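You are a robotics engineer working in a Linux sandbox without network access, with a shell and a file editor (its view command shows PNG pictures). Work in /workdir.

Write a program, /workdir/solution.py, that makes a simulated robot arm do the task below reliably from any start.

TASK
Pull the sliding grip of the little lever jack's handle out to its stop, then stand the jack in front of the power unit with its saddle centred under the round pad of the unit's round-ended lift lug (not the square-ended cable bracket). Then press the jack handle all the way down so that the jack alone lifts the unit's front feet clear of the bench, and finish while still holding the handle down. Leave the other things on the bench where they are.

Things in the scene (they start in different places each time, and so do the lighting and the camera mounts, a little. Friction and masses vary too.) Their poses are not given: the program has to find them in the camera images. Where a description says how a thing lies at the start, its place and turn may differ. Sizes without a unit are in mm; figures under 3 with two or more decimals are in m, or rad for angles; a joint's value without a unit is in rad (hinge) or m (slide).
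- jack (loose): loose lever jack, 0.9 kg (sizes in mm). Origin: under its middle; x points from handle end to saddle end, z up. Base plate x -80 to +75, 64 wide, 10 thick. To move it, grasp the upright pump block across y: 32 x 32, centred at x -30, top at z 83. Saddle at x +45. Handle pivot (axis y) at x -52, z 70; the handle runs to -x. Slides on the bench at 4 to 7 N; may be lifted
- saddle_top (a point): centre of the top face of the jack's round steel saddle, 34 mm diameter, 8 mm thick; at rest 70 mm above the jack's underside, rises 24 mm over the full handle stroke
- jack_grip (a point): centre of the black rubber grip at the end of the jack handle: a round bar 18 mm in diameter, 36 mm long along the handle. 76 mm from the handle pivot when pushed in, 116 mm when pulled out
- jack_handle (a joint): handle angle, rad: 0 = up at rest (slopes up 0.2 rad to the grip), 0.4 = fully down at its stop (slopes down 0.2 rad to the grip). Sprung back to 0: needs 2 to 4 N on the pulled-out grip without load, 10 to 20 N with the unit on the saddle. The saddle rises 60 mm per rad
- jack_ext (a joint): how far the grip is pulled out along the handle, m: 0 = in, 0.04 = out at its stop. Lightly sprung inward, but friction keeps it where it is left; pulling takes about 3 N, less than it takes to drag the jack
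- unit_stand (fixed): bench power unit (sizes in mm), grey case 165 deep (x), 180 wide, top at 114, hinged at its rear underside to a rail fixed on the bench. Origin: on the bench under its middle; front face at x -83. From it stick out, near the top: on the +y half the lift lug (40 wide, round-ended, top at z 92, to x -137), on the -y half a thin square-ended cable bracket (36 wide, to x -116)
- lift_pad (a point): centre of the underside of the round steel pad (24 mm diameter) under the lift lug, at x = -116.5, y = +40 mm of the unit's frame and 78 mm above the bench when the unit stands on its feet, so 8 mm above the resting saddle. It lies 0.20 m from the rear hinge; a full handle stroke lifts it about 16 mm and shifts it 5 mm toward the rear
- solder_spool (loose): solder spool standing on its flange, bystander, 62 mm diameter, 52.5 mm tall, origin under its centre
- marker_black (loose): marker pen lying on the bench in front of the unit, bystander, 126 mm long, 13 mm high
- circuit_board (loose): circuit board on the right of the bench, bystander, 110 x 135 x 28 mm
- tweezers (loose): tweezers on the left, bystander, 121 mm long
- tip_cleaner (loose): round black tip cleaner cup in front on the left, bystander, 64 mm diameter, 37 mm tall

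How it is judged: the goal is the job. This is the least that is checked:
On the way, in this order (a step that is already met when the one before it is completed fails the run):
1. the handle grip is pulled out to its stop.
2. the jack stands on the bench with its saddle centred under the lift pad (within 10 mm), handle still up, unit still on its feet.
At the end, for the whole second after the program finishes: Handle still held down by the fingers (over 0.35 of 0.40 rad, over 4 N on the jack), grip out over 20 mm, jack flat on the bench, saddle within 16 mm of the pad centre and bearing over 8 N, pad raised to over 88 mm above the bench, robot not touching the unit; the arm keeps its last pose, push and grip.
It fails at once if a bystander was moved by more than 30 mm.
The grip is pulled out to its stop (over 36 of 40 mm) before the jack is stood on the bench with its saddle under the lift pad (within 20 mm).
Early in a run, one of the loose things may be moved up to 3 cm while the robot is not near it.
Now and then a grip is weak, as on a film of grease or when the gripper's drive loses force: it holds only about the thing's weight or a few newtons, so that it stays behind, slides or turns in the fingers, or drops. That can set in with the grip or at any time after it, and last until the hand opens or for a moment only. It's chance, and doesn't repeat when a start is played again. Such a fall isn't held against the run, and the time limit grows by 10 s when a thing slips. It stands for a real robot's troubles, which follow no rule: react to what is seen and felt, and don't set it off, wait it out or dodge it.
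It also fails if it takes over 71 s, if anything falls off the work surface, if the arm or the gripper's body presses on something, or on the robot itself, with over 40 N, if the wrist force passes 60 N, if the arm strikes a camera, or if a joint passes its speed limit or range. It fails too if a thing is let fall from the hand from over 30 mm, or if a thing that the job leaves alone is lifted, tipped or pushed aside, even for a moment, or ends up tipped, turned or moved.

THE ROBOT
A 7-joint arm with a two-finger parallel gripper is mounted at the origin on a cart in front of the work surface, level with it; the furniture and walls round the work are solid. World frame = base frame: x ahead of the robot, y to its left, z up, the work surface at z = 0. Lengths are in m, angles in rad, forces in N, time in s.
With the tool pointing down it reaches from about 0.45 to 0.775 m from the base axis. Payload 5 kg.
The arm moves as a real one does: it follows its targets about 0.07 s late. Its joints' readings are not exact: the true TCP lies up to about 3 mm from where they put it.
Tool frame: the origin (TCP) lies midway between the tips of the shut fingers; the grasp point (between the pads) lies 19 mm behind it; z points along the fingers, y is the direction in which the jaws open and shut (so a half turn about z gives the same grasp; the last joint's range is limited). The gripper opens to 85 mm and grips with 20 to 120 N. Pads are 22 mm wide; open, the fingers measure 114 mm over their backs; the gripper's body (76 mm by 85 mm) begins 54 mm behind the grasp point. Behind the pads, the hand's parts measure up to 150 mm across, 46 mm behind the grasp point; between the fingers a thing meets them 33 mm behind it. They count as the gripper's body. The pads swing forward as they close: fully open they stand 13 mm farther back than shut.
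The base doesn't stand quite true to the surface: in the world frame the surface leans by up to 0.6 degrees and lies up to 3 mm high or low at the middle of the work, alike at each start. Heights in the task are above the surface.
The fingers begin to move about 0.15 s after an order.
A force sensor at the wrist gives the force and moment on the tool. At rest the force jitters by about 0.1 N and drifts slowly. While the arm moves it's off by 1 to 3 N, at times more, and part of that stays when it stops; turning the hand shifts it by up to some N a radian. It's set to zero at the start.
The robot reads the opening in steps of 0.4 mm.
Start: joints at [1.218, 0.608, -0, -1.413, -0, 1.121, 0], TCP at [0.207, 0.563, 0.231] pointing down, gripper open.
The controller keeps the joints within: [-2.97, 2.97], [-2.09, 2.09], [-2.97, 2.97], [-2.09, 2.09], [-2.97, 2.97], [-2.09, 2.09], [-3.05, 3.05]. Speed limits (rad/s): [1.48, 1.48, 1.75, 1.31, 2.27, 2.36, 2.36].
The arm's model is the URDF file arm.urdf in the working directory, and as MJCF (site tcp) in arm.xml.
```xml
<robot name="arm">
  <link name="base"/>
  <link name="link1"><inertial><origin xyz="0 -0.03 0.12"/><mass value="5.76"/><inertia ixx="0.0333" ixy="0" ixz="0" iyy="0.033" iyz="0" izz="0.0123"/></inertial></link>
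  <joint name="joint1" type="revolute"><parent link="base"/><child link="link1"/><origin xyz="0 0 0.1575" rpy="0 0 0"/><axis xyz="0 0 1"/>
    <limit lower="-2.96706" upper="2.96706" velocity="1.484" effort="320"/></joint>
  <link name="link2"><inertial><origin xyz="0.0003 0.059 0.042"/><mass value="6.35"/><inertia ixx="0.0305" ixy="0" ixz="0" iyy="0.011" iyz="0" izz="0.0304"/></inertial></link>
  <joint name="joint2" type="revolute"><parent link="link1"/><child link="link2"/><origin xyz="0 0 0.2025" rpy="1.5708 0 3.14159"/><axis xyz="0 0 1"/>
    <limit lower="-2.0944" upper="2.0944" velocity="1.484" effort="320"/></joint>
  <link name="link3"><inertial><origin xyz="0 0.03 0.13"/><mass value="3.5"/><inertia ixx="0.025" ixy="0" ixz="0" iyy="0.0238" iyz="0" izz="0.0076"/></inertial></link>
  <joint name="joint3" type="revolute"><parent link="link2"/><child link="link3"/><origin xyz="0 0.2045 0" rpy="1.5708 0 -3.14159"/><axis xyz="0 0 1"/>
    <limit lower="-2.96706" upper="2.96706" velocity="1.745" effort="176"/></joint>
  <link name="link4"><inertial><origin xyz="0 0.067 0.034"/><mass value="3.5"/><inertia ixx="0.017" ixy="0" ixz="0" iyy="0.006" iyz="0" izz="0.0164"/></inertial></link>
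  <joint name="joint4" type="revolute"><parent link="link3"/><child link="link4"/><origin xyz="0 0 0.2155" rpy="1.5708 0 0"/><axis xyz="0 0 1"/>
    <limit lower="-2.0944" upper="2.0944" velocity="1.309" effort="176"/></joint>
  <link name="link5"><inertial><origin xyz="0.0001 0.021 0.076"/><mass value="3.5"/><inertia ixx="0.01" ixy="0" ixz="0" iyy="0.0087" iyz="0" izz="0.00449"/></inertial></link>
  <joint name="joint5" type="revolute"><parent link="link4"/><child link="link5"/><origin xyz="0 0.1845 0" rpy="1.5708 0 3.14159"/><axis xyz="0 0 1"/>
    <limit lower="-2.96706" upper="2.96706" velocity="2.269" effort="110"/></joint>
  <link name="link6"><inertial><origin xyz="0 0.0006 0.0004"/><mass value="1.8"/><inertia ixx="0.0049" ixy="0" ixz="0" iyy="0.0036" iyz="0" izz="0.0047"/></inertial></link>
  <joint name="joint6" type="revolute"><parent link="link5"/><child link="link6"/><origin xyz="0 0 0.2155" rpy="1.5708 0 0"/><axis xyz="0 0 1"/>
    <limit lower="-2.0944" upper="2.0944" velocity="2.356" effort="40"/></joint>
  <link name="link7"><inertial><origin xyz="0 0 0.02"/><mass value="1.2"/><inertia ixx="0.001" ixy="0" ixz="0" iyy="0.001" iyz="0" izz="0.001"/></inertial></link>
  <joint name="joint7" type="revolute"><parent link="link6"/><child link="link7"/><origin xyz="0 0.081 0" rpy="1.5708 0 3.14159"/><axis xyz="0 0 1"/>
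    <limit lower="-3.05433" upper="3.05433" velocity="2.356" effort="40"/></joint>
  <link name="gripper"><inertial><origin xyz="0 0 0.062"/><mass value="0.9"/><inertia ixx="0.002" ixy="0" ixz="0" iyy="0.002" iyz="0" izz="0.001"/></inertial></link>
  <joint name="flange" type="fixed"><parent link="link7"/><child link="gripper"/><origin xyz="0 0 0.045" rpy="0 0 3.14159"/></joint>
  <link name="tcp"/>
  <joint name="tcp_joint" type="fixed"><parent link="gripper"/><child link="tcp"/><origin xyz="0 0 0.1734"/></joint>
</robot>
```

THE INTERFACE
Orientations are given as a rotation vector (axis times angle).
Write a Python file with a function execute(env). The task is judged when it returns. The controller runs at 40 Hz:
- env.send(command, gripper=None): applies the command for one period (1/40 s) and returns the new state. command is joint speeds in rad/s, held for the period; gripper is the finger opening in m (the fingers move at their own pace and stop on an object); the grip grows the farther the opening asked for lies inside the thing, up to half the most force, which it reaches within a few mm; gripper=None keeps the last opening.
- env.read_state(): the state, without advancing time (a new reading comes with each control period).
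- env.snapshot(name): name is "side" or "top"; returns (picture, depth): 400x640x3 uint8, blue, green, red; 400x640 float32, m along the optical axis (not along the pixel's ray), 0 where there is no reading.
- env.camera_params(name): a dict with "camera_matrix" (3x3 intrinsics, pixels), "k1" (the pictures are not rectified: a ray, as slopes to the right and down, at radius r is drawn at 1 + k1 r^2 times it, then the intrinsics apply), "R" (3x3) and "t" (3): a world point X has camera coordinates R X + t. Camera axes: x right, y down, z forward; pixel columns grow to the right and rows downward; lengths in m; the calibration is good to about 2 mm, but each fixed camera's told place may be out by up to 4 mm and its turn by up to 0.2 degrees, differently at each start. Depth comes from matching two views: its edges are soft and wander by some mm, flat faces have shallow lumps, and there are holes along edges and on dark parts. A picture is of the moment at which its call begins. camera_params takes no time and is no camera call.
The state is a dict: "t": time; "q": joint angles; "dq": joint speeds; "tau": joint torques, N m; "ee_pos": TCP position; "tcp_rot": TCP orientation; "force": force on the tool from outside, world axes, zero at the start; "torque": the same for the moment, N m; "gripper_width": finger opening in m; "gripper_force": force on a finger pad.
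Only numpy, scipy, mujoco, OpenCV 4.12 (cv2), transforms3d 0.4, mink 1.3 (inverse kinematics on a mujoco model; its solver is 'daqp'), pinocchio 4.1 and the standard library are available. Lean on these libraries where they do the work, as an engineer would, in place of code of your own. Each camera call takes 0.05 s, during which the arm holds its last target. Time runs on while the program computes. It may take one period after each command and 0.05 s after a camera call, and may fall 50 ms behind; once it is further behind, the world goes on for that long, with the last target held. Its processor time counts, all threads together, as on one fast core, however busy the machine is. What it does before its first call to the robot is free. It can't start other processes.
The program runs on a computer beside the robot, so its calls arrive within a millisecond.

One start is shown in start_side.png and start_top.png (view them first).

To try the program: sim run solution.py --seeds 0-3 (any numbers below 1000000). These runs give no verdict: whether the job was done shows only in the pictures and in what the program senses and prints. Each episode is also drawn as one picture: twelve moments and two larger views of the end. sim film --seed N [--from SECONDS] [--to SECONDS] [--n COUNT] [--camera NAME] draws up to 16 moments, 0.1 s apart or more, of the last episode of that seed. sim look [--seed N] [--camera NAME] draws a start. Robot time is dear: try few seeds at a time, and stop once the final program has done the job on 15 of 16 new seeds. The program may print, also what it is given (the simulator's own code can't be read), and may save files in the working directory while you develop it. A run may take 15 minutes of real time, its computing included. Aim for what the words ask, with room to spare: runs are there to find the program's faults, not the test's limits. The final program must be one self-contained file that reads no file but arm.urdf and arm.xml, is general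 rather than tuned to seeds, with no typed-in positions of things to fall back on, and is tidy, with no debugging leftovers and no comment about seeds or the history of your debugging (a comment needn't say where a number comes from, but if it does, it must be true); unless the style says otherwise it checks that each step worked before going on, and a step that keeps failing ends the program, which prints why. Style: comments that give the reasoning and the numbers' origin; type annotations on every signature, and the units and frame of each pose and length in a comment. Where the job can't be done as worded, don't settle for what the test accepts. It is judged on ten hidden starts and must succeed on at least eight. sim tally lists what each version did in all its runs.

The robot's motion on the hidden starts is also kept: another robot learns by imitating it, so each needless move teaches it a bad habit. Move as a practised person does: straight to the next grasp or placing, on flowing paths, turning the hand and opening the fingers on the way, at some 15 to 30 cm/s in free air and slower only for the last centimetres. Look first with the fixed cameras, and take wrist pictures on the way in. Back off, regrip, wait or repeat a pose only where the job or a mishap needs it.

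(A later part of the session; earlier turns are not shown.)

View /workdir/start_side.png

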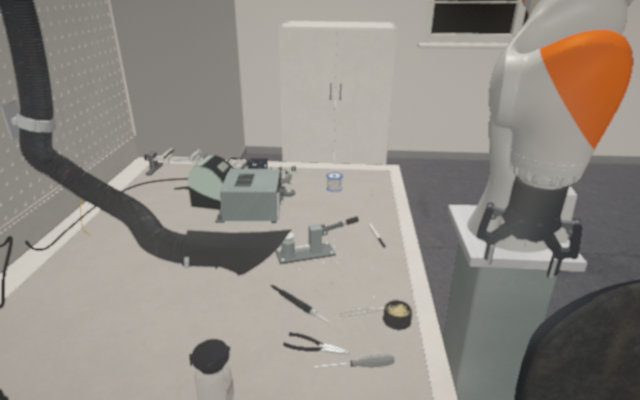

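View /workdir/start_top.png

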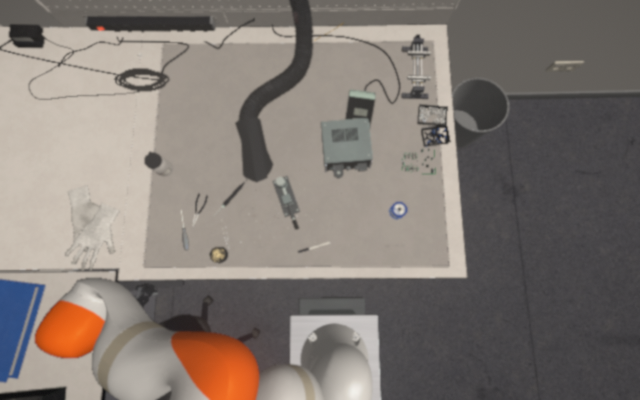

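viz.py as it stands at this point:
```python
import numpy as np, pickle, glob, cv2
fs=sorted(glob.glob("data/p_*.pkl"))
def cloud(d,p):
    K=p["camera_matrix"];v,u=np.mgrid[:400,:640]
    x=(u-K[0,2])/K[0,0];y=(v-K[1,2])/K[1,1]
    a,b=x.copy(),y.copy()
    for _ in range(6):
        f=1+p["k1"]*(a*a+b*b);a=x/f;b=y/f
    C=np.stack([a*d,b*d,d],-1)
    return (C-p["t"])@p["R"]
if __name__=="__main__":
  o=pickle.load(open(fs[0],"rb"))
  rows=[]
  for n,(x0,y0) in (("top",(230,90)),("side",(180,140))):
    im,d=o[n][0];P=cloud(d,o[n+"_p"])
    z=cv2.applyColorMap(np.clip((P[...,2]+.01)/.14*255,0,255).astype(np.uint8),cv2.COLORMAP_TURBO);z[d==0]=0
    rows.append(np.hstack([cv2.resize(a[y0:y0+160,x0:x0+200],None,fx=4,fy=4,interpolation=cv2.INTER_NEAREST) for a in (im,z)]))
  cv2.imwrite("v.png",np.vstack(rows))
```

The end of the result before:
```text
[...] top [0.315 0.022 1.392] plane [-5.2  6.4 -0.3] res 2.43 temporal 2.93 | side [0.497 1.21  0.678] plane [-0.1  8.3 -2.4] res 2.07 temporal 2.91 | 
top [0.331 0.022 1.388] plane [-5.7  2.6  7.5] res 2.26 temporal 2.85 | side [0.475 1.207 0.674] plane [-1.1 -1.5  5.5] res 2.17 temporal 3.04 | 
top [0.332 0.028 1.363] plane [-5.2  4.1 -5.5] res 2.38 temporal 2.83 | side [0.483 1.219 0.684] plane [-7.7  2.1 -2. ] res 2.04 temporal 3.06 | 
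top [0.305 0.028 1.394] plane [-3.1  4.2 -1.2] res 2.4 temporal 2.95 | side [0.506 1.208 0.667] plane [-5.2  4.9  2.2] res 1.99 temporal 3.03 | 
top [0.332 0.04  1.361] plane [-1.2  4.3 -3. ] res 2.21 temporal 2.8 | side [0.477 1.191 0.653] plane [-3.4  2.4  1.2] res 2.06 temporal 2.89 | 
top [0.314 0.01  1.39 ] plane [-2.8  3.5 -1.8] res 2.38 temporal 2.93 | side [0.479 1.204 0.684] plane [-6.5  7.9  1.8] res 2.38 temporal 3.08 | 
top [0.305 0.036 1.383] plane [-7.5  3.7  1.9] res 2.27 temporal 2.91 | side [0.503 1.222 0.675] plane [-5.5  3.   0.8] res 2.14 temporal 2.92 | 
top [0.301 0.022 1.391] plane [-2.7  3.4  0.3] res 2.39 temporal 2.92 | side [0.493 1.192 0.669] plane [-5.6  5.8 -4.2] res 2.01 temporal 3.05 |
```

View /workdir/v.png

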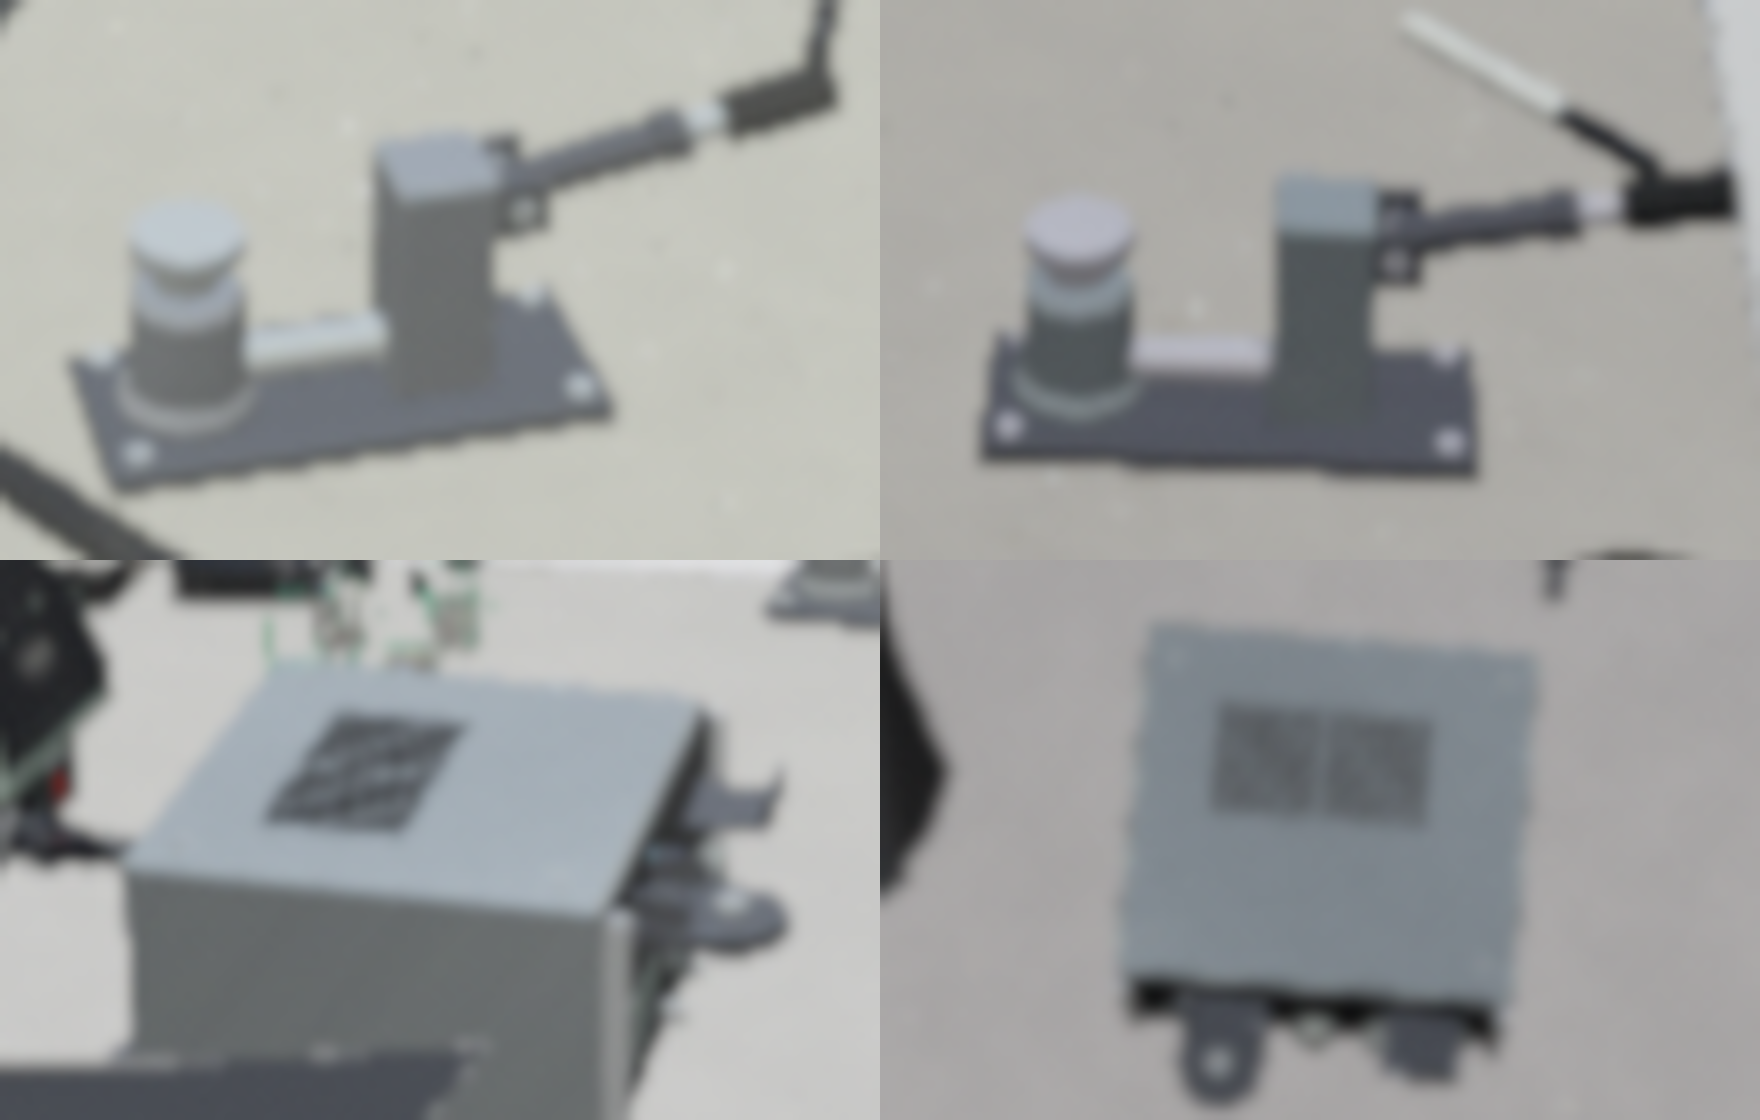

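```bash
cd /workdir; cat > p_head.py <<'E'
"""Pull out a lever jack's handle, stand the jack under a power unit's lift pad and press it down.

Units are m, rad, N and s. "World" is the robot's base frame: x ahead, y left, z up.
A *place* is the array (x, y, yaw) of a thing that stands on the bench, in the world frame.
A *pose* is the array (x, y, z, yaw, lean) of the TCP in the world frame. With yaw and lean zero
the tool points down and the jaws close along y; a positive lean tips the wrist toward +x.
"""
from __future__ import annotations

from collections.abc import Callable
from dataclasses import dataclass
from typing import Any

import cv2
import mink
import mujoco
import numpy as np
from scipy.interpolate import BSpline
from scipy.spatial.transform import Rotation

Array = np.ndarray

# Jack, from the task text; m, jack frame (origin under the plate, x toward the saddle).
PLATE_X = (-0.080, 0.075)
PLATE_HALF_WIDTH = 0.032
BLOCK_X = -0.030
BLOCK_WIDTH = 0.032
BLOCK_TOP = 0.083
SADDLE_X = 0.045
SADDLE_RADIUS = 0.017
PIVOT = np.array([-0.052, 0.0, 0.070])
GRIP_IN = 0.076  # pivot to the grip's centre when pushed in
GRIP_TRAVEL = 0.040
GRIP_RADIUS = 0.009
GRIP_LENGTH = 0.036
REST_SLOPE = 0.2  # rad; the handle slopes up by this at rest and down by this at its stop

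# Power unit, from the task text; m, unit frame (origin on the bench under its middle).
CASE_HALF = (0.0825, 0.090)
CASE_TOP = 0.114
PAD = np.array([-0.1165, 0.040])
LUG_RADIUS = 0.020
LUG_TOP = 0.092


class StepFailed(Exception):
    """A step cannot be completed; the message says why."""


E
cat > p_vis.py <<'E'
# ---------------------------------------------------------------------------------- geometry

def wrap(angle: float) -> float:
    """The same angle in -pi..pi."""
    return float((angle + np.pi) % (2 * np.pi) - np.pi)


def to_world(places: Array, points: Array) -> Array:
    """World xy (..., n, 2) of a thing's own points (n, 2 or 3), for each of its places (..., 3)."""
    x, y, yaw = (places[..., i, None] for i in range(3))
    cos, sin = np.cos(yaw), np.sin(yaw)
    return np.stack([x + cos * points[:, 0] - sin * points[:, 1],
                     y + sin * points[:, 0] + cos * points[:, 1]], -1)


def shifted(place: Array, ahead: float, left: float = 0.0, turn: float = 0.0) -> Array:
    """A place moved along its own x and y (m) and then turned (rad)."""
    return np.append(to_world(place, np.array([[ahead, left]]))[0], place[2] + turn)


def lattice(*axes: Any) -> Array:
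    """Every combination of the given coordinate values, one per row."""
    return np.stack(np.meshgrid(*axes, indexing="ij"), -1).reshape(-1, len(axes))


def ring(x: float, y: float, radius: float, heights: tuple[float, ...]) -> Array:
    """Rim points of an upright cylinder, m in its owner's frame."""
    angle, z = lattice(np.arange(16) * np.pi / 8, heights).T
    return np.c_[x + radius * np.cos(angle), y + radius * np.sin(angle), z]


def on_handle(reach: Any, slope: float = REST_SLOPE) -> Array:
    """Jack-frame point(s) on the handle's axis, `reach` m from the pivot."""
    return PIVOT + np.multiply.outer(reach, [-np.cos(slope), 0.0, np.sin(slope)])


def handle_bar(start: float, end: float, radius: float) -> Array:
    """Rim points of a round bar along the resting handle, m in the jack frame."""
    angle, reach = lattice(np.arange(12) * np.pi / 6, (start, end)).T
    return on_handle(reach) + radius * np.c_[np.sin(angle) * np.sin(REST_SLOPE), np.cos(angle),
                                             np.sin(angle) * np.cos(REST_SLOPE)]


def jack_parts(extension: float) -> list[Array]:
    """The jack as convex point sets (m, jack frame), its grip pulled out by `extension` m."""
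    half, grip = BLOCK_WIDTH / 2, GRIP_IN + extension
    return [lattice(PLATE_X, (-PLATE_HALF_WIDTH, PLATE_HALF_WIDTH), (0.0, 0.010)),
            lattice((BLOCK_X - half, BLOCK_X + half), (-half, half), (0.010, BLOCK_TOP)),
            ring(SADDLE_X, 0.0, SADDLE_RADIUS, (0.010, 0.070)),
            handle_bar(0.0, 0.045, 0.0065),  # the tube's size is read off the camera pictures
            handle_bar(grip - GRIP_LENGTH / 2, grip + GRIP_LENGTH / 2, GRIP_RADIUS)]


def unit_parts() -> list[Array]:
    """The case's top face and the lug's round end as convex point sets (m, unit frame)."""
    depth, width = CASE_HALF
    root = lattice((-depth,), (PAD[1] - LUG_RADIUS, PAD[1] + LUG_RADIUS), (0.084, LUG_TOP))
    return [lattice((-depth, depth), (-width, width), (CASE_TOP,)),
            np.vstack([ring(*PAD, LUG_RADIUS, (0.084, LUG_TOP)), root])]


def jack_relief() -> Array:
    """Rows (x, y, height) that tell the jack from other things in a height map; m, jack frame."""
    return np.vstack([
        lattice(BLOCK_X + np.array([-0.008, 0.008]), (-0.008, 0.0, 0.008), (BLOCK_TOP,)),
        lattice(SADDLE_X + np.array([-0.005, 0.005]), (-0.005, 0.005), (0.065,)),
        on_handle(np.linspace(0.01, 0.08, 6)),
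        lattice((0.005, 0.012), (0.0,), (0.02,)),
        lattice(np.linspace(-0.12, 0.07, 7), (-0.036, 0.036), (0.005,))])


def unit_relief() -> Array:
    """Rows (x, y, height) that tell the unit from other things in a height map; m, unit frame."""
    across = np.linspace(-0.07, 0.07, 4)
    return np.vstack([
        lattice(across, np.linspace(-0.08, 0.08, 4), (CASE_TOP,)),
        lattice(across, (-0.105, 0.105), (0.0,)),
        lattice((0.098,), across, (0.0,)),
        lattice((-0.105, -0.120), PAD[1] + np.array([-0.008, 0.0, 0.008]), (LUG_TOP,)),
        lattice((-0.125,), (-0.005, 0.005, 0.075, 0.085), (0.0,))])


# ------------------------------------------------------------------------------------ vision

CELL = 0.005  # m; bench maps are a little coarser than the top camera's 4 mm pixels
MAP_ORIGIN = np.array([0.20, -0.60])  # m, world xy; the maps cover the arm's reach and the unit
MAP_SHAPE = (160, 240)


def map_cells(xy: Array) -> tuple[Array, Array]:
    """Map indices of world xy points, clamped to the map."""
    index = np.rint((xy - MAP_ORIGIN) / CELL).astype(np.int32)
    return index[..., 0].clip(0, MAP_SHAPE[0] - 1), index[..., 1].clip(0, MAP_SHAPE[1] - 1)


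@dataclass
class Bench:
    """The bench as a plane through z = 0 in the middle of the maps."""

    slope: Array  # dz/dx and dz/dy, world frame

    def z(self, xy: Array) -> Array:
        """World height (m) of the bench at world xy."""
        return (xy - MAP_ORIGIN - CELL * np.array(MAP_SHAPE) / 2) @ self.slope

    def points(self, places: Array, points: Array) -> Array:
        """World xyz (..., n, 3) of a thing's own points (n, 3) when it stands at `places`."""
        xy = to_world(places, points)
        return np.concatenate([xy, (self.z(xy) + points[:, 2])[..., None]], -1)


class View:
    """One picture from a fixed camera, with its calibration."""

    def __init__(self, picture: Array, depth: Array, params: dict[str, Any]) -> None:
        self.picture = picture.astype(np.float32)
        self.depth = depth
        self.matrix, self.k1 = params["camera_matrix"], params["k1"]
        self.rotation, self.translation = params["R"], params["t"]

    def project(self, points: Array) -> tuple[Array, Array]:
        """Pixels (..., 2) and depths (m) of world points (..., 3)."""
        local = points @ self.rotation.T + self.translation
        ray = local[..., :2] / local[..., 2:]
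        ray = ray * (1 + self.k1 * (ray ** 2).sum(-1, keepdims=True))
        return ray * np.diag(self.matrix)[:2] + self.matrix[:2, 2], local[..., 2]

    def cloud(self) -> Array:
        """World points (n, 3) of all pixels with a depth reading."""
        row, column = np.nonzero(self.depth)
        drawn = (np.c_[column, row] - self.matrix[:2, 2]) / np.diag(self.matrix)[:2]
        ray = drawn
        for _ in range(2):  # the distortion is a few per cent, so this converges at once
            ray = drawn / (1 + self.k1 * (ray ** 2).sum(1, keepdims=True))
        local = np.c_[ray, np.ones(len(ray))] * self.depth[row, column, None]
        return (local - self.translation) @ self.rotation

    def colours(self, pixels: Array) -> Array:
        """Interpolated colours (a, b, 3) at pixels (a, b, 2)."""
        return cv2.remap(self.picture, pixels.astype(np.float32), None, cv2.INTER_LINEAR,
                         borderMode=cv2.BORDER_REPLICATE)

    def contrast(self, pixels: Array, normals: Array) -> Array:
        """Colour change (grey levels) over one pixel along `normals`, at pixels (a, b, 2)."""
        change = self.colours(pixels + normals / 2) - self.colours(pixels - normals / 2)
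        return np.sqrt((change ** 2).mean(-1))

    def hidden(self, points: Array, margin: float = 0.05) -> Array:
        """Which world points (n, 3) have something over `margin` m nearer in or beside their pixel."""
        pixels, depth = self.project(points)
        around = np.rint(pixels[:, None] + lattice((-2, 0, 2), (-2, 0, 2))).astype(np.float32)
        seen = cv2.remap(self.depth, around, None, cv2.INTER_NEAREST)
        return ((seen > 0) & (seen < depth[:, None] - margin)).any(1) | (seen == 0).all(1)


def height_map(view: View) -> tuple[Bench, Array]:
    """The bench's lean, and a map of heights (m) above it, from the top camera's depth."""
    cloud = view.cloud()
    inside = (cloud[:, :2] > MAP_ORIGIN) & (cloud[:, :2] < MAP_ORIGIN + CELL * np.array(MAP_SHAPE))
    cloud = cloud[inside.all(1)]
    design = np.c_[cloud[:, :2], np.ones(len(cloud))]
    height = cloud[:, 2]
    for band in (0.020, 0.008, 0.006):  # closes in on twice the depth noise of 3 mm
        flat = np.abs(height) < band
        plane = np.linalg.lstsq(design[flat], cloud[flat, 2], rcond=None)[0]
        height = cloud[:, 2] - design @ plane
    # The plane's level is not kept: the depth's bias is larger than the 3 mm the bench may be off.
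    heights = np.zeros(MAP_SHAPE, np.float32)
    low = height < 0.25  # anything higher is the arm or the hose passing overhead
    np.maximum.at(heights, map_cells(cloud[low, :2]), height[low].astype(np.float32))
    return Bench(plane[:2]), heights


def detect(heights: Array, relief: Array, anchor: Array) -> tuple[Array, float]:
    """The place at which a relief best matches the height map, and its mean misfit (m).

    `anchor` is the middle of a flat top (x, y, height, width; m, thing's frame). Only map cells
    with such a top round them are tried for it, each at every turn.
    """
    level = (np.abs(cv2.medianBlur(heights, 3) - anchor[2]) < 0.015).astype(np.uint8)
    inset = cv2.distanceTransform(level, cv2.DIST_L2, 3) * CELL
    cells = np.argwhere((inset > 0.3 * anchor[3]) & (inset < 0.8 * anchor[3]))
    if not len(cells):
        return np.zeros(3), np.inf
    yaws = np.radians(np.arange(-180, 180, 5))
    places = np.c_[np.repeat(MAP_ORIGIN + CELL * cells, len(yaws), 0), np.tile(yaws, len(cells))]
    found = heights[map_cells(to_world(places, relief[:, :2] - anchor[:2]))]
    misfit = np.minimum(np.abs(found - relief[:, 2]), 0.04).mean(1)  # capped: holes, neighbours
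    best = misfit.argmin()
    return shifted(places[best], -anchor[0], -anchor[1]), float(misfit[best])


def outline(view: View, bench: Bench, parts: list[Array], place: Array) -> tuple[Array, Array]:
    """Points (m, thing's frame) about a pixel apart on a thing's outline, and its image normals."""
    hulls, points, normals = [], [], []
    for part in parts:
        pixels = view.project(bench.points(place, part))[0].astype(np.float32)
        order = cv2.convexHull(pixels, returnPoints=False)[:, 0]
        hulls.append(pixels[order])
        for start, end in zip(order, np.roll(order, -1)):
            side = pixels[end] - pixels[start]
            length = float(np.hypot(*side))
            count = round(length)
            if count:
                along = (np.arange(count)[:, None] + 0.5) / count
                points.append(part[start] + along * (part[end] - part[start]))
                normals.append(np.tile([side[1] / length, -side[0] / length], (count, 1)))
    points, normals = np.vstack(points), np.vstack(normals)
    # A point is on the outline if no part lies just outside it, within the picture's blur.
    outside = view.project(bench.points(place, points))[0] + 1.5 * normals
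    free = [all(cv2.pointPolygonTest(hull, tuple(pixel), False) < 0 for hull in hulls)
            for pixel in outside.tolist()]
    return points[free], normals[free]


def fit(view: View, bench: Bench, parts: list[Array], guess: Array,
        reach: float, turn: float) -> tuple[Array, float]:
    """The place that lays a thing's outline on the picture's edges, and the share that matches.

    Searches within `reach` m and `turn` rad of the guess, then refines to a fraction of a pixel.
    """
    points, normals = outline(view, bench, parts, guess)
    steps, turns = round(reach / 0.004), round(turn / 0.05)  # each step is about a pixel
    shifts = 0.004 * np.arange(-steps, steps + 1)
    trials = guess + lattice(shifts, shifts, 0.05 * np.arange(-turns, turns + 1))
    pixels = view.project(bench.points(trials, points[::3]))[0]
    place = trials[np.tanh(view.contrast(pixels, normals[::3]) / 15).sum(1).argmax()]

    points, normals = outline(view, bench, parts, place)
    total = len(points)
    visible = ~view.hidden(bench.points(place, points))
    points, normals = points[visible], normals[visible]
    if len(points) < 20:
        return place, 0.0
    offsets = np.arange(-2.0, 2.01, 0.25)  # pixels along the normal
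    nudges = np.vstack([np.zeros(3), 1e-4 * np.eye(3)])
    for _ in range(6):
        pixels = view.project(bench.points(place + nudges, points))[0]
        jacobian = ((pixels[1:] - pixels[0]) * normals).sum(-1).T / 1e-4
        profile = view.contrast(pixels[0, :, None] + offsets[:, None] * normals[:, None],
                                normals[:, None])
        peak = profile.max(1)
        # The edge is at the centre of the profile's crest; faint and stray edges count less.
        crest = np.maximum(profile - 0.7 * peak[:, None], 0) + 1e-6
        residual = crest @ offsets / crest.sum(1)
        weight = np.minimum(peak / 15, 1) / np.sqrt(1 + (residual / 0.6) ** 2)
        place = place + np.linalg.lstsq(jacobian * weight[:, None], residual * weight, rcond=None)[0]
    if DEBUG is not None: DEBUG.append((pixels[0],normals,residual,weight,points))
    return place, float(((np.abs(residual) < 0.7) & (peak > 5)).sum() / total)
DEBUG=None

def grip_extension(view: View, bench: Bench, jack: Array) -> float:
    """How far the grip is out (m): where along the handle the black 36 mm stretch lies."""
    step = 0.0005
    reach = np.arange(0.040, 0.160, step)
    pixels = view.project(bench.points(jack, on_handle(reach)))[0]
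    grey = view.colours(pixels[None])[0].mean(1)
    # The bright rod ends at the grip's inner end, which shows as the steepest fall in grey.
    fall = -np.gradient(cv2.GaussianBlur(grey[None], (0, 0), 3)[0])
    width = round(GRIP_LENGTH / step)
    score = fall[:-width] - fall[width:]
    return float(reach[score.argmax()] + GRIP_LENGTH / 2 - GRIP_IN)


E
cat p_head.py p_vis.py > vis.py; cat > t1.py <<'E'
import vis,pickle,glob,time,cv2,numpy as np
from vis import *
np.set_printoptions(precision=1,suppress=True,linewidth=200)
cv2.setNumThreads(1)
tiles=[]
def draw(v,dbg,c,w=70,h=50,s=6):
    x0,y0=int(c[0]-w/2),int(c[1]-h/2)
    im=cv2.resize(v.picture[y0:y0+h,x0:x0+w].astype(np.uint8),None,fx=s,fy=s,interpolation=cv2.INTER_CUBIC)
    px,n,r,wt,_=dbg
    for p,q,k in zip(px,px+n*r[:,None],wt):
        cv2.circle(im,tuple(np.rint((p-[x0,y0]+.5)*s-.5).astype(int).tolist()),1,(0,0,255),-1)
        if k>.3: cv2.circle(im,tuple(np.rint((q-[x0,y0]+.5)*s-.5).astype(int).tolist()),1,(0,255,0),-1)
    return im
for f in sorted(glob.glob("data/p_*.pkl")):
    o=pickle.load(open(f,"rb"));vis.DEBUG=[]
    T=View(*o["top"][0],o["top_p"]);S=View(*o["side"][0],o["side_p"])
    t0=time.time();b,H=height_map(T);t1=time.time()
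    j,mj=detect(H,jack_relief(),np.array([BLOCK_X,0,BLOCK_TOP,BLOCK_WIDTH]))
    u,mu=detect(H,unit_relief(),np.array([0,0,CASE_TOP,.165]));t2=time.time()
    J,qj=fit(T,b,jack_parts(0),j,.008,.1);U,qu=fit(T,b,unit_parts(),u,.008,.1);t3=time.time()
    Us,qus=fit(S,b,unit_parts(),U,.02,0);t4=time.time()
    Js,qjs=fit(S,b,jack_parts(0),J,.036,.2);t5=time.time()
    P=shifted(U,*PAD);Ps=shifted(Us,*PAD)
    print("J",J*1e3,"pad",P*1e3,"mis",np.array([mj,mu])*1e3,"coarse",(j-J)*1e3,(u-U)*1e3,"q",np.array([qj,qu,qjs,qus])*100)
    print("     side-top J",(Js-J)*1e3,"pad",(Ps-P)*1e3,"ext",np.array([grip_extension(T,b,J),grip_extension(S,b,Js)])*1e3,"slope",b.slope*1e3,"ms",np.diff([t0,t1,t2,t3,t4,t5])*1e3)
    tiles.append(np.hstack([draw(v,d,d[0].mean(0),80,70,5) for v,d in zip((T,T,S,S),vis.DEBUG)]))
cv2.imwrite("v.png",np.vstack(tiles[0:10:2]))
E
python3 t1.py
```

View /workdir/v.png

```text
J [ 604.2 -217.3   28.5] pad [594.5  36.6 168.2] mis [4.4 3.2] coarse [ 5.7 -0.1 58.7] [ 3.9 -1.6  6.3] q [63.2 86.2 45.9 75. ]
     side-top J [  4.7  -6.9 -10.7] pad [4.6 3.5 6.2] ext [4.  6.5] slope [-2.8  7.2] ms [302.1 113.4  19.9   7.8  51.6]
J [ 536.3 -322.8  139. ] pad [ 669.6   32.5 -230.3] mis [4.4 5. ] coarse [-1.7  3.  35.5] [ -3.9  -2.  -31.5] q [63.2 61.5 52.9 72.3]
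     side-top J [ -2.6  20.2 -79.8] pad [-9.5 27.4 17.7] ext [0.5 0. ] slope [-2.8  5.4] ms [133.7  46.6  21.8   8.1  47.1]
J [ 595.2 -158.2  -65.5] pad [ 624.4   33.6 -153.9] mis [5.6 3.6] coarse [-0.2  3.2 65.5] [ -3.4  -1.3 -20.7] q [63.9 79.4 31.  35.2]
     side-top J [ 3.4 22.5 -1.7] pad [ -8.4 -16.8 -25.2] ext [5.5 5. ] slope [-1.7  6.3] ms [95.6 61.2 18.7  9.6 57.6]
J [ 528.3 -190.3  301.2] pad [616.7  98.  -92.4] mis [3.5 3.7] coarse [  0.6  -1.9 -39.4] [-9.  -2.4  5.2] q [57.9 64.9 49.8 68.7]
     side-top J [  1.2  -5.3 -39.3] pad [-0.1  4.5 18.1] ext [7.  8.5] slope [-4.2  2.4] ms [96.9 35.  26.5  8.7 50.4]
J [ 602.1 -140.     5.3] pad [ 674.4   58.9 -190.4] mis [5.6 5.5] coarse [-2.1  0.  -5.3] [ 3.8  2.4 15.9] q [61.3 77.2 47.7 72.6]
     side-top J [  8.6  -1.1 -28.9] pad [ 5.  11.3  7.8] ext [8.5 9.5] slope [-3.5  5.5] ms [98.8 31.9 18.7  8.7 62.1]
J [ 581.4  127.1 -545.4] pad [ 665.5   79.2 -106.7] mis [4.6 5.1] coarse [-10.4   2.9  21.8] [-7.1 -2.  19.4] q [68.5 76.1 46.4 81.1]
     side-top J [  1.3   0.4 -25.7] pad [-0.3 15.9 14.3] ext [2. 6.] slope [-1.6  4.8] ms [104.1  28.2  20.8   9.5  63.8]
J [ 508.1 -392.6 -175.6] pad [557.5  99.7 -98.1] mis [5.1 3.9] coarse [-3.6 -2.6  1. ] [  0.4  -3.5 -76.4] q [63.7 77.1 39.7 64.1]
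     side-top J [1.1 6.4 4.2] pad [ 1.  16.7  4.4] ext [1.5 1.5] slope [-0.9  3.8] ms [109.1  30.7  21.5   8.5  48. ]
J [494.1 270.3  12.8] pad [610.6 123.6 200.5] mis [5.1 3.8] coarse [ -4.1  -0.3 -12.8] [  2.3   2.4 -25.9] q [62.8 86.5 51.1 70.2]
     side-top J [  1.9   1.8 -21.6] pad [-0.8 11.1  0.4] ext [7.5 8.5] slope [-1.   4.2] ms [112.3  32.9  19.3   8.6  90.2]
J [ 530.4  147.  -301.7] pad [580.8 -14.6 -52.9] mis [2.9 4.1] coarse [ 3.6  0.2 39.9] [-0.   0.8 52.9] q [69.5 87.  56.5 66.3]
     side-top J [ -0.2  -1.7 -23.2] pad [0.2 7.4 3.7] ext [1.  1.5] slope [-3.8  3.6] ms [106.6  30.5  19.8   8.3  68.7]
J [536.7 313.2 347.2] pad [665.2  -1.1 113.7] mis [4.1 4.4] coarse [1.5 2.1 1.9] [-0.5 -2.3 60.8] q [47.  77.  47.4 63.6]
     side-top J [ -1.2   4.8 -26.1] pad [-3.3 21.3 13.4] ext [6.5 6.5] slope [-0.3  4.2] ms [139.5 101.2  35.6  10.7  88.7]
```

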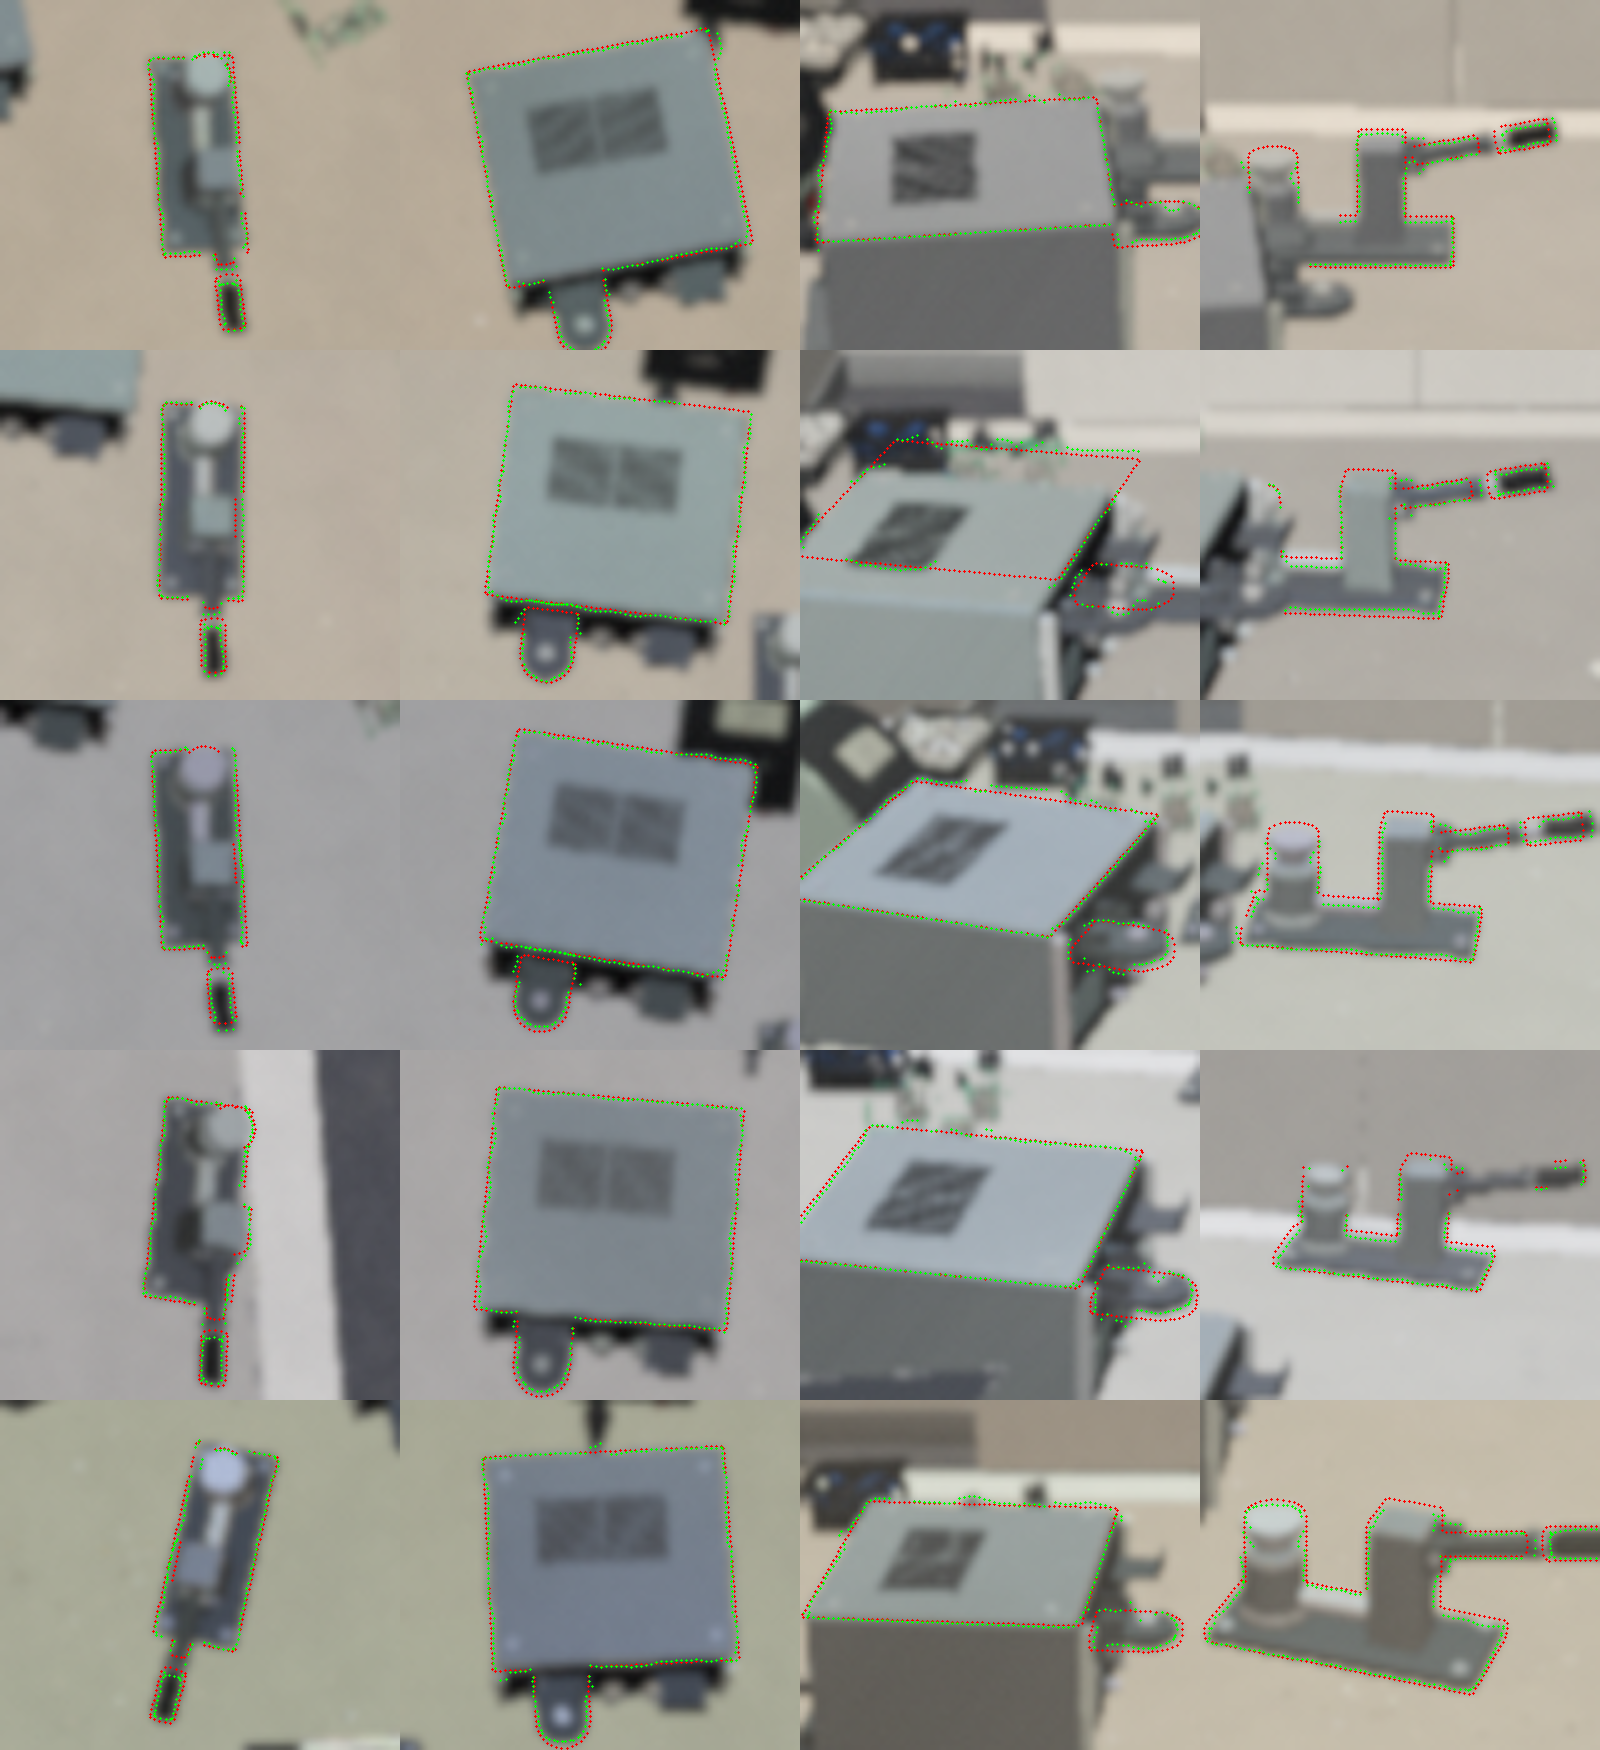

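```bash
cd /workdir; python3 - <<'E'
s=open("p_vis.py").read()
s=s.replace("""        self.picture = picture.astype(np.float32)
""","""        # The lens blurs in linear light; with the gamma left in, edges would creep into dark parts.
        self.picture = cv2.LUT(picture, LINEAR_LIGHT)
""")
s=s.replace("MAP_SHAPE = (160, 240)\n","MAP_SHAPE = (160, 240)\nLINEAR_LIGHT = (255 * np.linspace(0, 1, 256) ** 2.2).astype(np.float32)\n")
s=s.replace("""        reach: float, turn: float) -> tuple[Array, float]:""","""        reach: tuple[float, float, float]) -> tuple[Array, float]:""")
s=s.replace("Searches within `reach` m and `turn` rad of the guess, then refines to a fraction of a pixel.","Searches within `reach` (world x and y in m, yaw in rad) of the guess, then refines to a\n    fraction of a pixel.")
a=s.index("    steps, turns = round");b=s.index("    pixels = view.project(bench.points(trials")
s=s[:a]+"""    steps = (0.005, 0.007, 0.07)  # each moves the outline by a pixel or so, less than the blur
    trials = guess + lattice(*(step * np.arange(-round(far / step), round(far / step) + 1)
                               for far, step in zip(reach, steps)))
"""+s[b:]
s=s.replace("points[::3]","points[::4]").replace("normals[::3]","normals[::4]")
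s=s.replace("""    cloud = view.cloud()
    inside = (cloud[:, :2] > MAP_ORIGIN) & (cloud[:, :2] < MAP_ORIGIN + CELL * np.array(MAP_SHAPE))
    cloud = cloud[inside.all(1)]
""","""    cloud = view.cloud()
""")
s=s.replace('''        """World points (n, 3) of all pixels with a depth reading."""
        row, column = np.nonzero(self.depth)
''','''        """World points (n, 3) of the depth readings over the mapped part of the bench."""
        far = MAP_ORIGIN + CELL * np.array(MAP_SHAPE)
        corners = self.project(lattice(*zip(MAP_ORIGIN, far), (0.0,)))[0]
        mapped = np.zeros(self.depth.shape, np.uint8)
        cv2.fillConvexPoly(mapped, cv2.convexHull(corners.astype(np.int32)), 1)
        row, column = np.nonzero(mapped & (self.depth > 0))
''')
open("p_vis.py","w").write(s)
s=open("t1.py").read()
s=s.replace(",.008,.1)",",(.01,.01,.14))").replace(",.02,0)",",(.015,.035,0))").replace("J,.036,.2)","J+(Us-U)*[1,1,0],(.035,.042,.14))").replace("v.picture[y0:y0+h,x0:x0+w].astype","(255*(v.picture[y0:y0+h,x0:x0+w]/255)**(1/2.2)).astype")
s=s.replace("J,qj=fit(T,b,jack_parts(0),j,(.01,.01,.14));","J,qj=fit(T,b,jack_parts(0.004),j,(.01,.01,.14));e=grip_extension(T,b,J);").replace("jack_parts(0),J","jack_parts(e),J")
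open("t1.py","w").write(s)
E
cat p_head.py p_vis.py > vis.py; OMP_NUM_THREADS=1 OPENBLAS_NUM_THREADS=1 python3 t1.py
```

View /workdir/v.png

```text
J [ 605.2 -216.9   34.5] pad [595.4  37.2 168.2] mis [4.4 3.2] coarse [ 4.7 -0.5 52.8] [ 3.  -2.2  6.3] q [74.6 89.5 53.6 78.4]
     side-top J [  3.6  -8.2 -31.9] pad [ 3.8  0.6 14.7] ext [6. 7.] slope [-2.9  7.2] ms [ 25.2 146.3  18.3   7.1  18.8]
J [ 536.9 -322.   142.4] pad [ 669.9   32.6 -232.2] mis [4.4 5. ] coarse [-2.3  2.2 32.2] [ -4.   -1.8 -29.5] q [71.8 67.5 57.  72.9]
     side-top J [ -2.9  19.5 -46.6] pad [-8.9 26.9 19.4] ext [2.5 0.5] slope [-3.   5.3] ms [20.7 31.5 17.6  7.7 18.4]
J [ 595.3 -157.9  -61.6] pad [ 625.4   33.1 -150.2] mis [5.6 3.6] coarse [-0.3  2.9 61.6] [ -4.6  -1.2 -24.3] q [71.5 79.8 43.9 65.3]
     side-top J [ 3.9 22.3 -9.3] pad [-1.5 29.1 -2.2] ext [6. 5.] slope [-1.8  6.3] ms [18.3 96.4 17.1  7.2 19.2]
J [ 528.3 -189.9  308.3] pad [617.9  97.3 -85.8] mis [3.5 3.7] coarse [  0.7  -2.3 -46.5] [-10.6  -2.5  -1.5] q [67.8 65.9 67.4 83.3]
     side-top J [  1.4  -4.6 -35. ] pad [-1.4  3.9  7.7] ext [ 7. 10.] slope [-4.3  2.4] ms [17.7 23.7 17.2  7.4 18.8]
J [ 600.9 -139.6    5.5] pad [ 675.6   59.5 -192. ] mis [5.6 5.5] coarse [-0.9 -0.4 -5.5] [ 2.7  2.  17.5] q [73.6 78.  65.7 73.1]
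     side-top J [  9.   -0.2 -18.6] pad [4.1 9.9 7.3] ext [7. 9.] slope [-3.6  5.4] ms [18.5 50.8 17.5  7.4 20. ]
J [ 581.   126.3 -546.9] pad [ 666.6   79.1 -103.2] mis [4.6 5.1] coarse [-10.    3.7  23.3] [-8.4 -2.3 15.9] q [86.3 82.7 50.4 82.4]
     side-top J [  0.8   3.3 -22.6] pad [-0.9 14.5 10.2] ext [3. 7.] slope [-1.7  4.7] ms [17.6 40.9 17.6  7.6 30.8]
J [ 508.5 -392.2 -178.4] pad [558.4  99.  -94.7] mis [5.1 3.9] coarse [-3.9 -3.   3.9] [ -0.6  -3.1 -79.8] q [75.4 92.1 40.2 64.4]
     side-top J [  0.9   7.9 -13.6] pad [ 0.6 15.9  4.4] ext [2.5 2. ] slope [-0.9  3.7] ms [18.7 54.8 17.5  7.5 17.9]
J [493.3 269.9   9.6] pad [611.5 123.6 202.6] mis [5.1 3.8] coarse [-3.3  0.1 -9.6] [  1.3   2.2 -28. ] q [74.4 77.8 59.5 71.4]
     side-top J [  2.6   3.  -17.6] pad [-2.4  9.2  3.7] ext [6.5 8.5] slope [-1.   4.1] ms [17.5 25.6 17.5  7.6 24.2]
J [ 530.2  146.7 -305.1] pad [582.4 -14.3 -55.4] mis [2.9 4.1] coarse [ 3.8  0.6 43.3] [-1.5  0.6 55.4] q [76.4 92.3 59.7 70.7]
     side-top J [  0.1   0.  -11.5] pad [-0.7  6.5 -0.8] ext [2. 2.] slope [-3.9  3.6] ms [18.4 36.7 16.6  7.  22.4]
J [537.6 312.4 341.6] pad [666.5  -1.3 119.3] mis [4.1 4.4] coarse [0.6 2.8 7.5] [-1.9 -2.8 55.2] q [71.3 79.6 56.3 61.2]
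     side-top J [ -1.6   6.4 -13.1] pad [-5.  19.  22.7] ext [7.  7.5] slope [-0.4  4.2] ms [24.9 99.  29.4  6.9 26.9]
```

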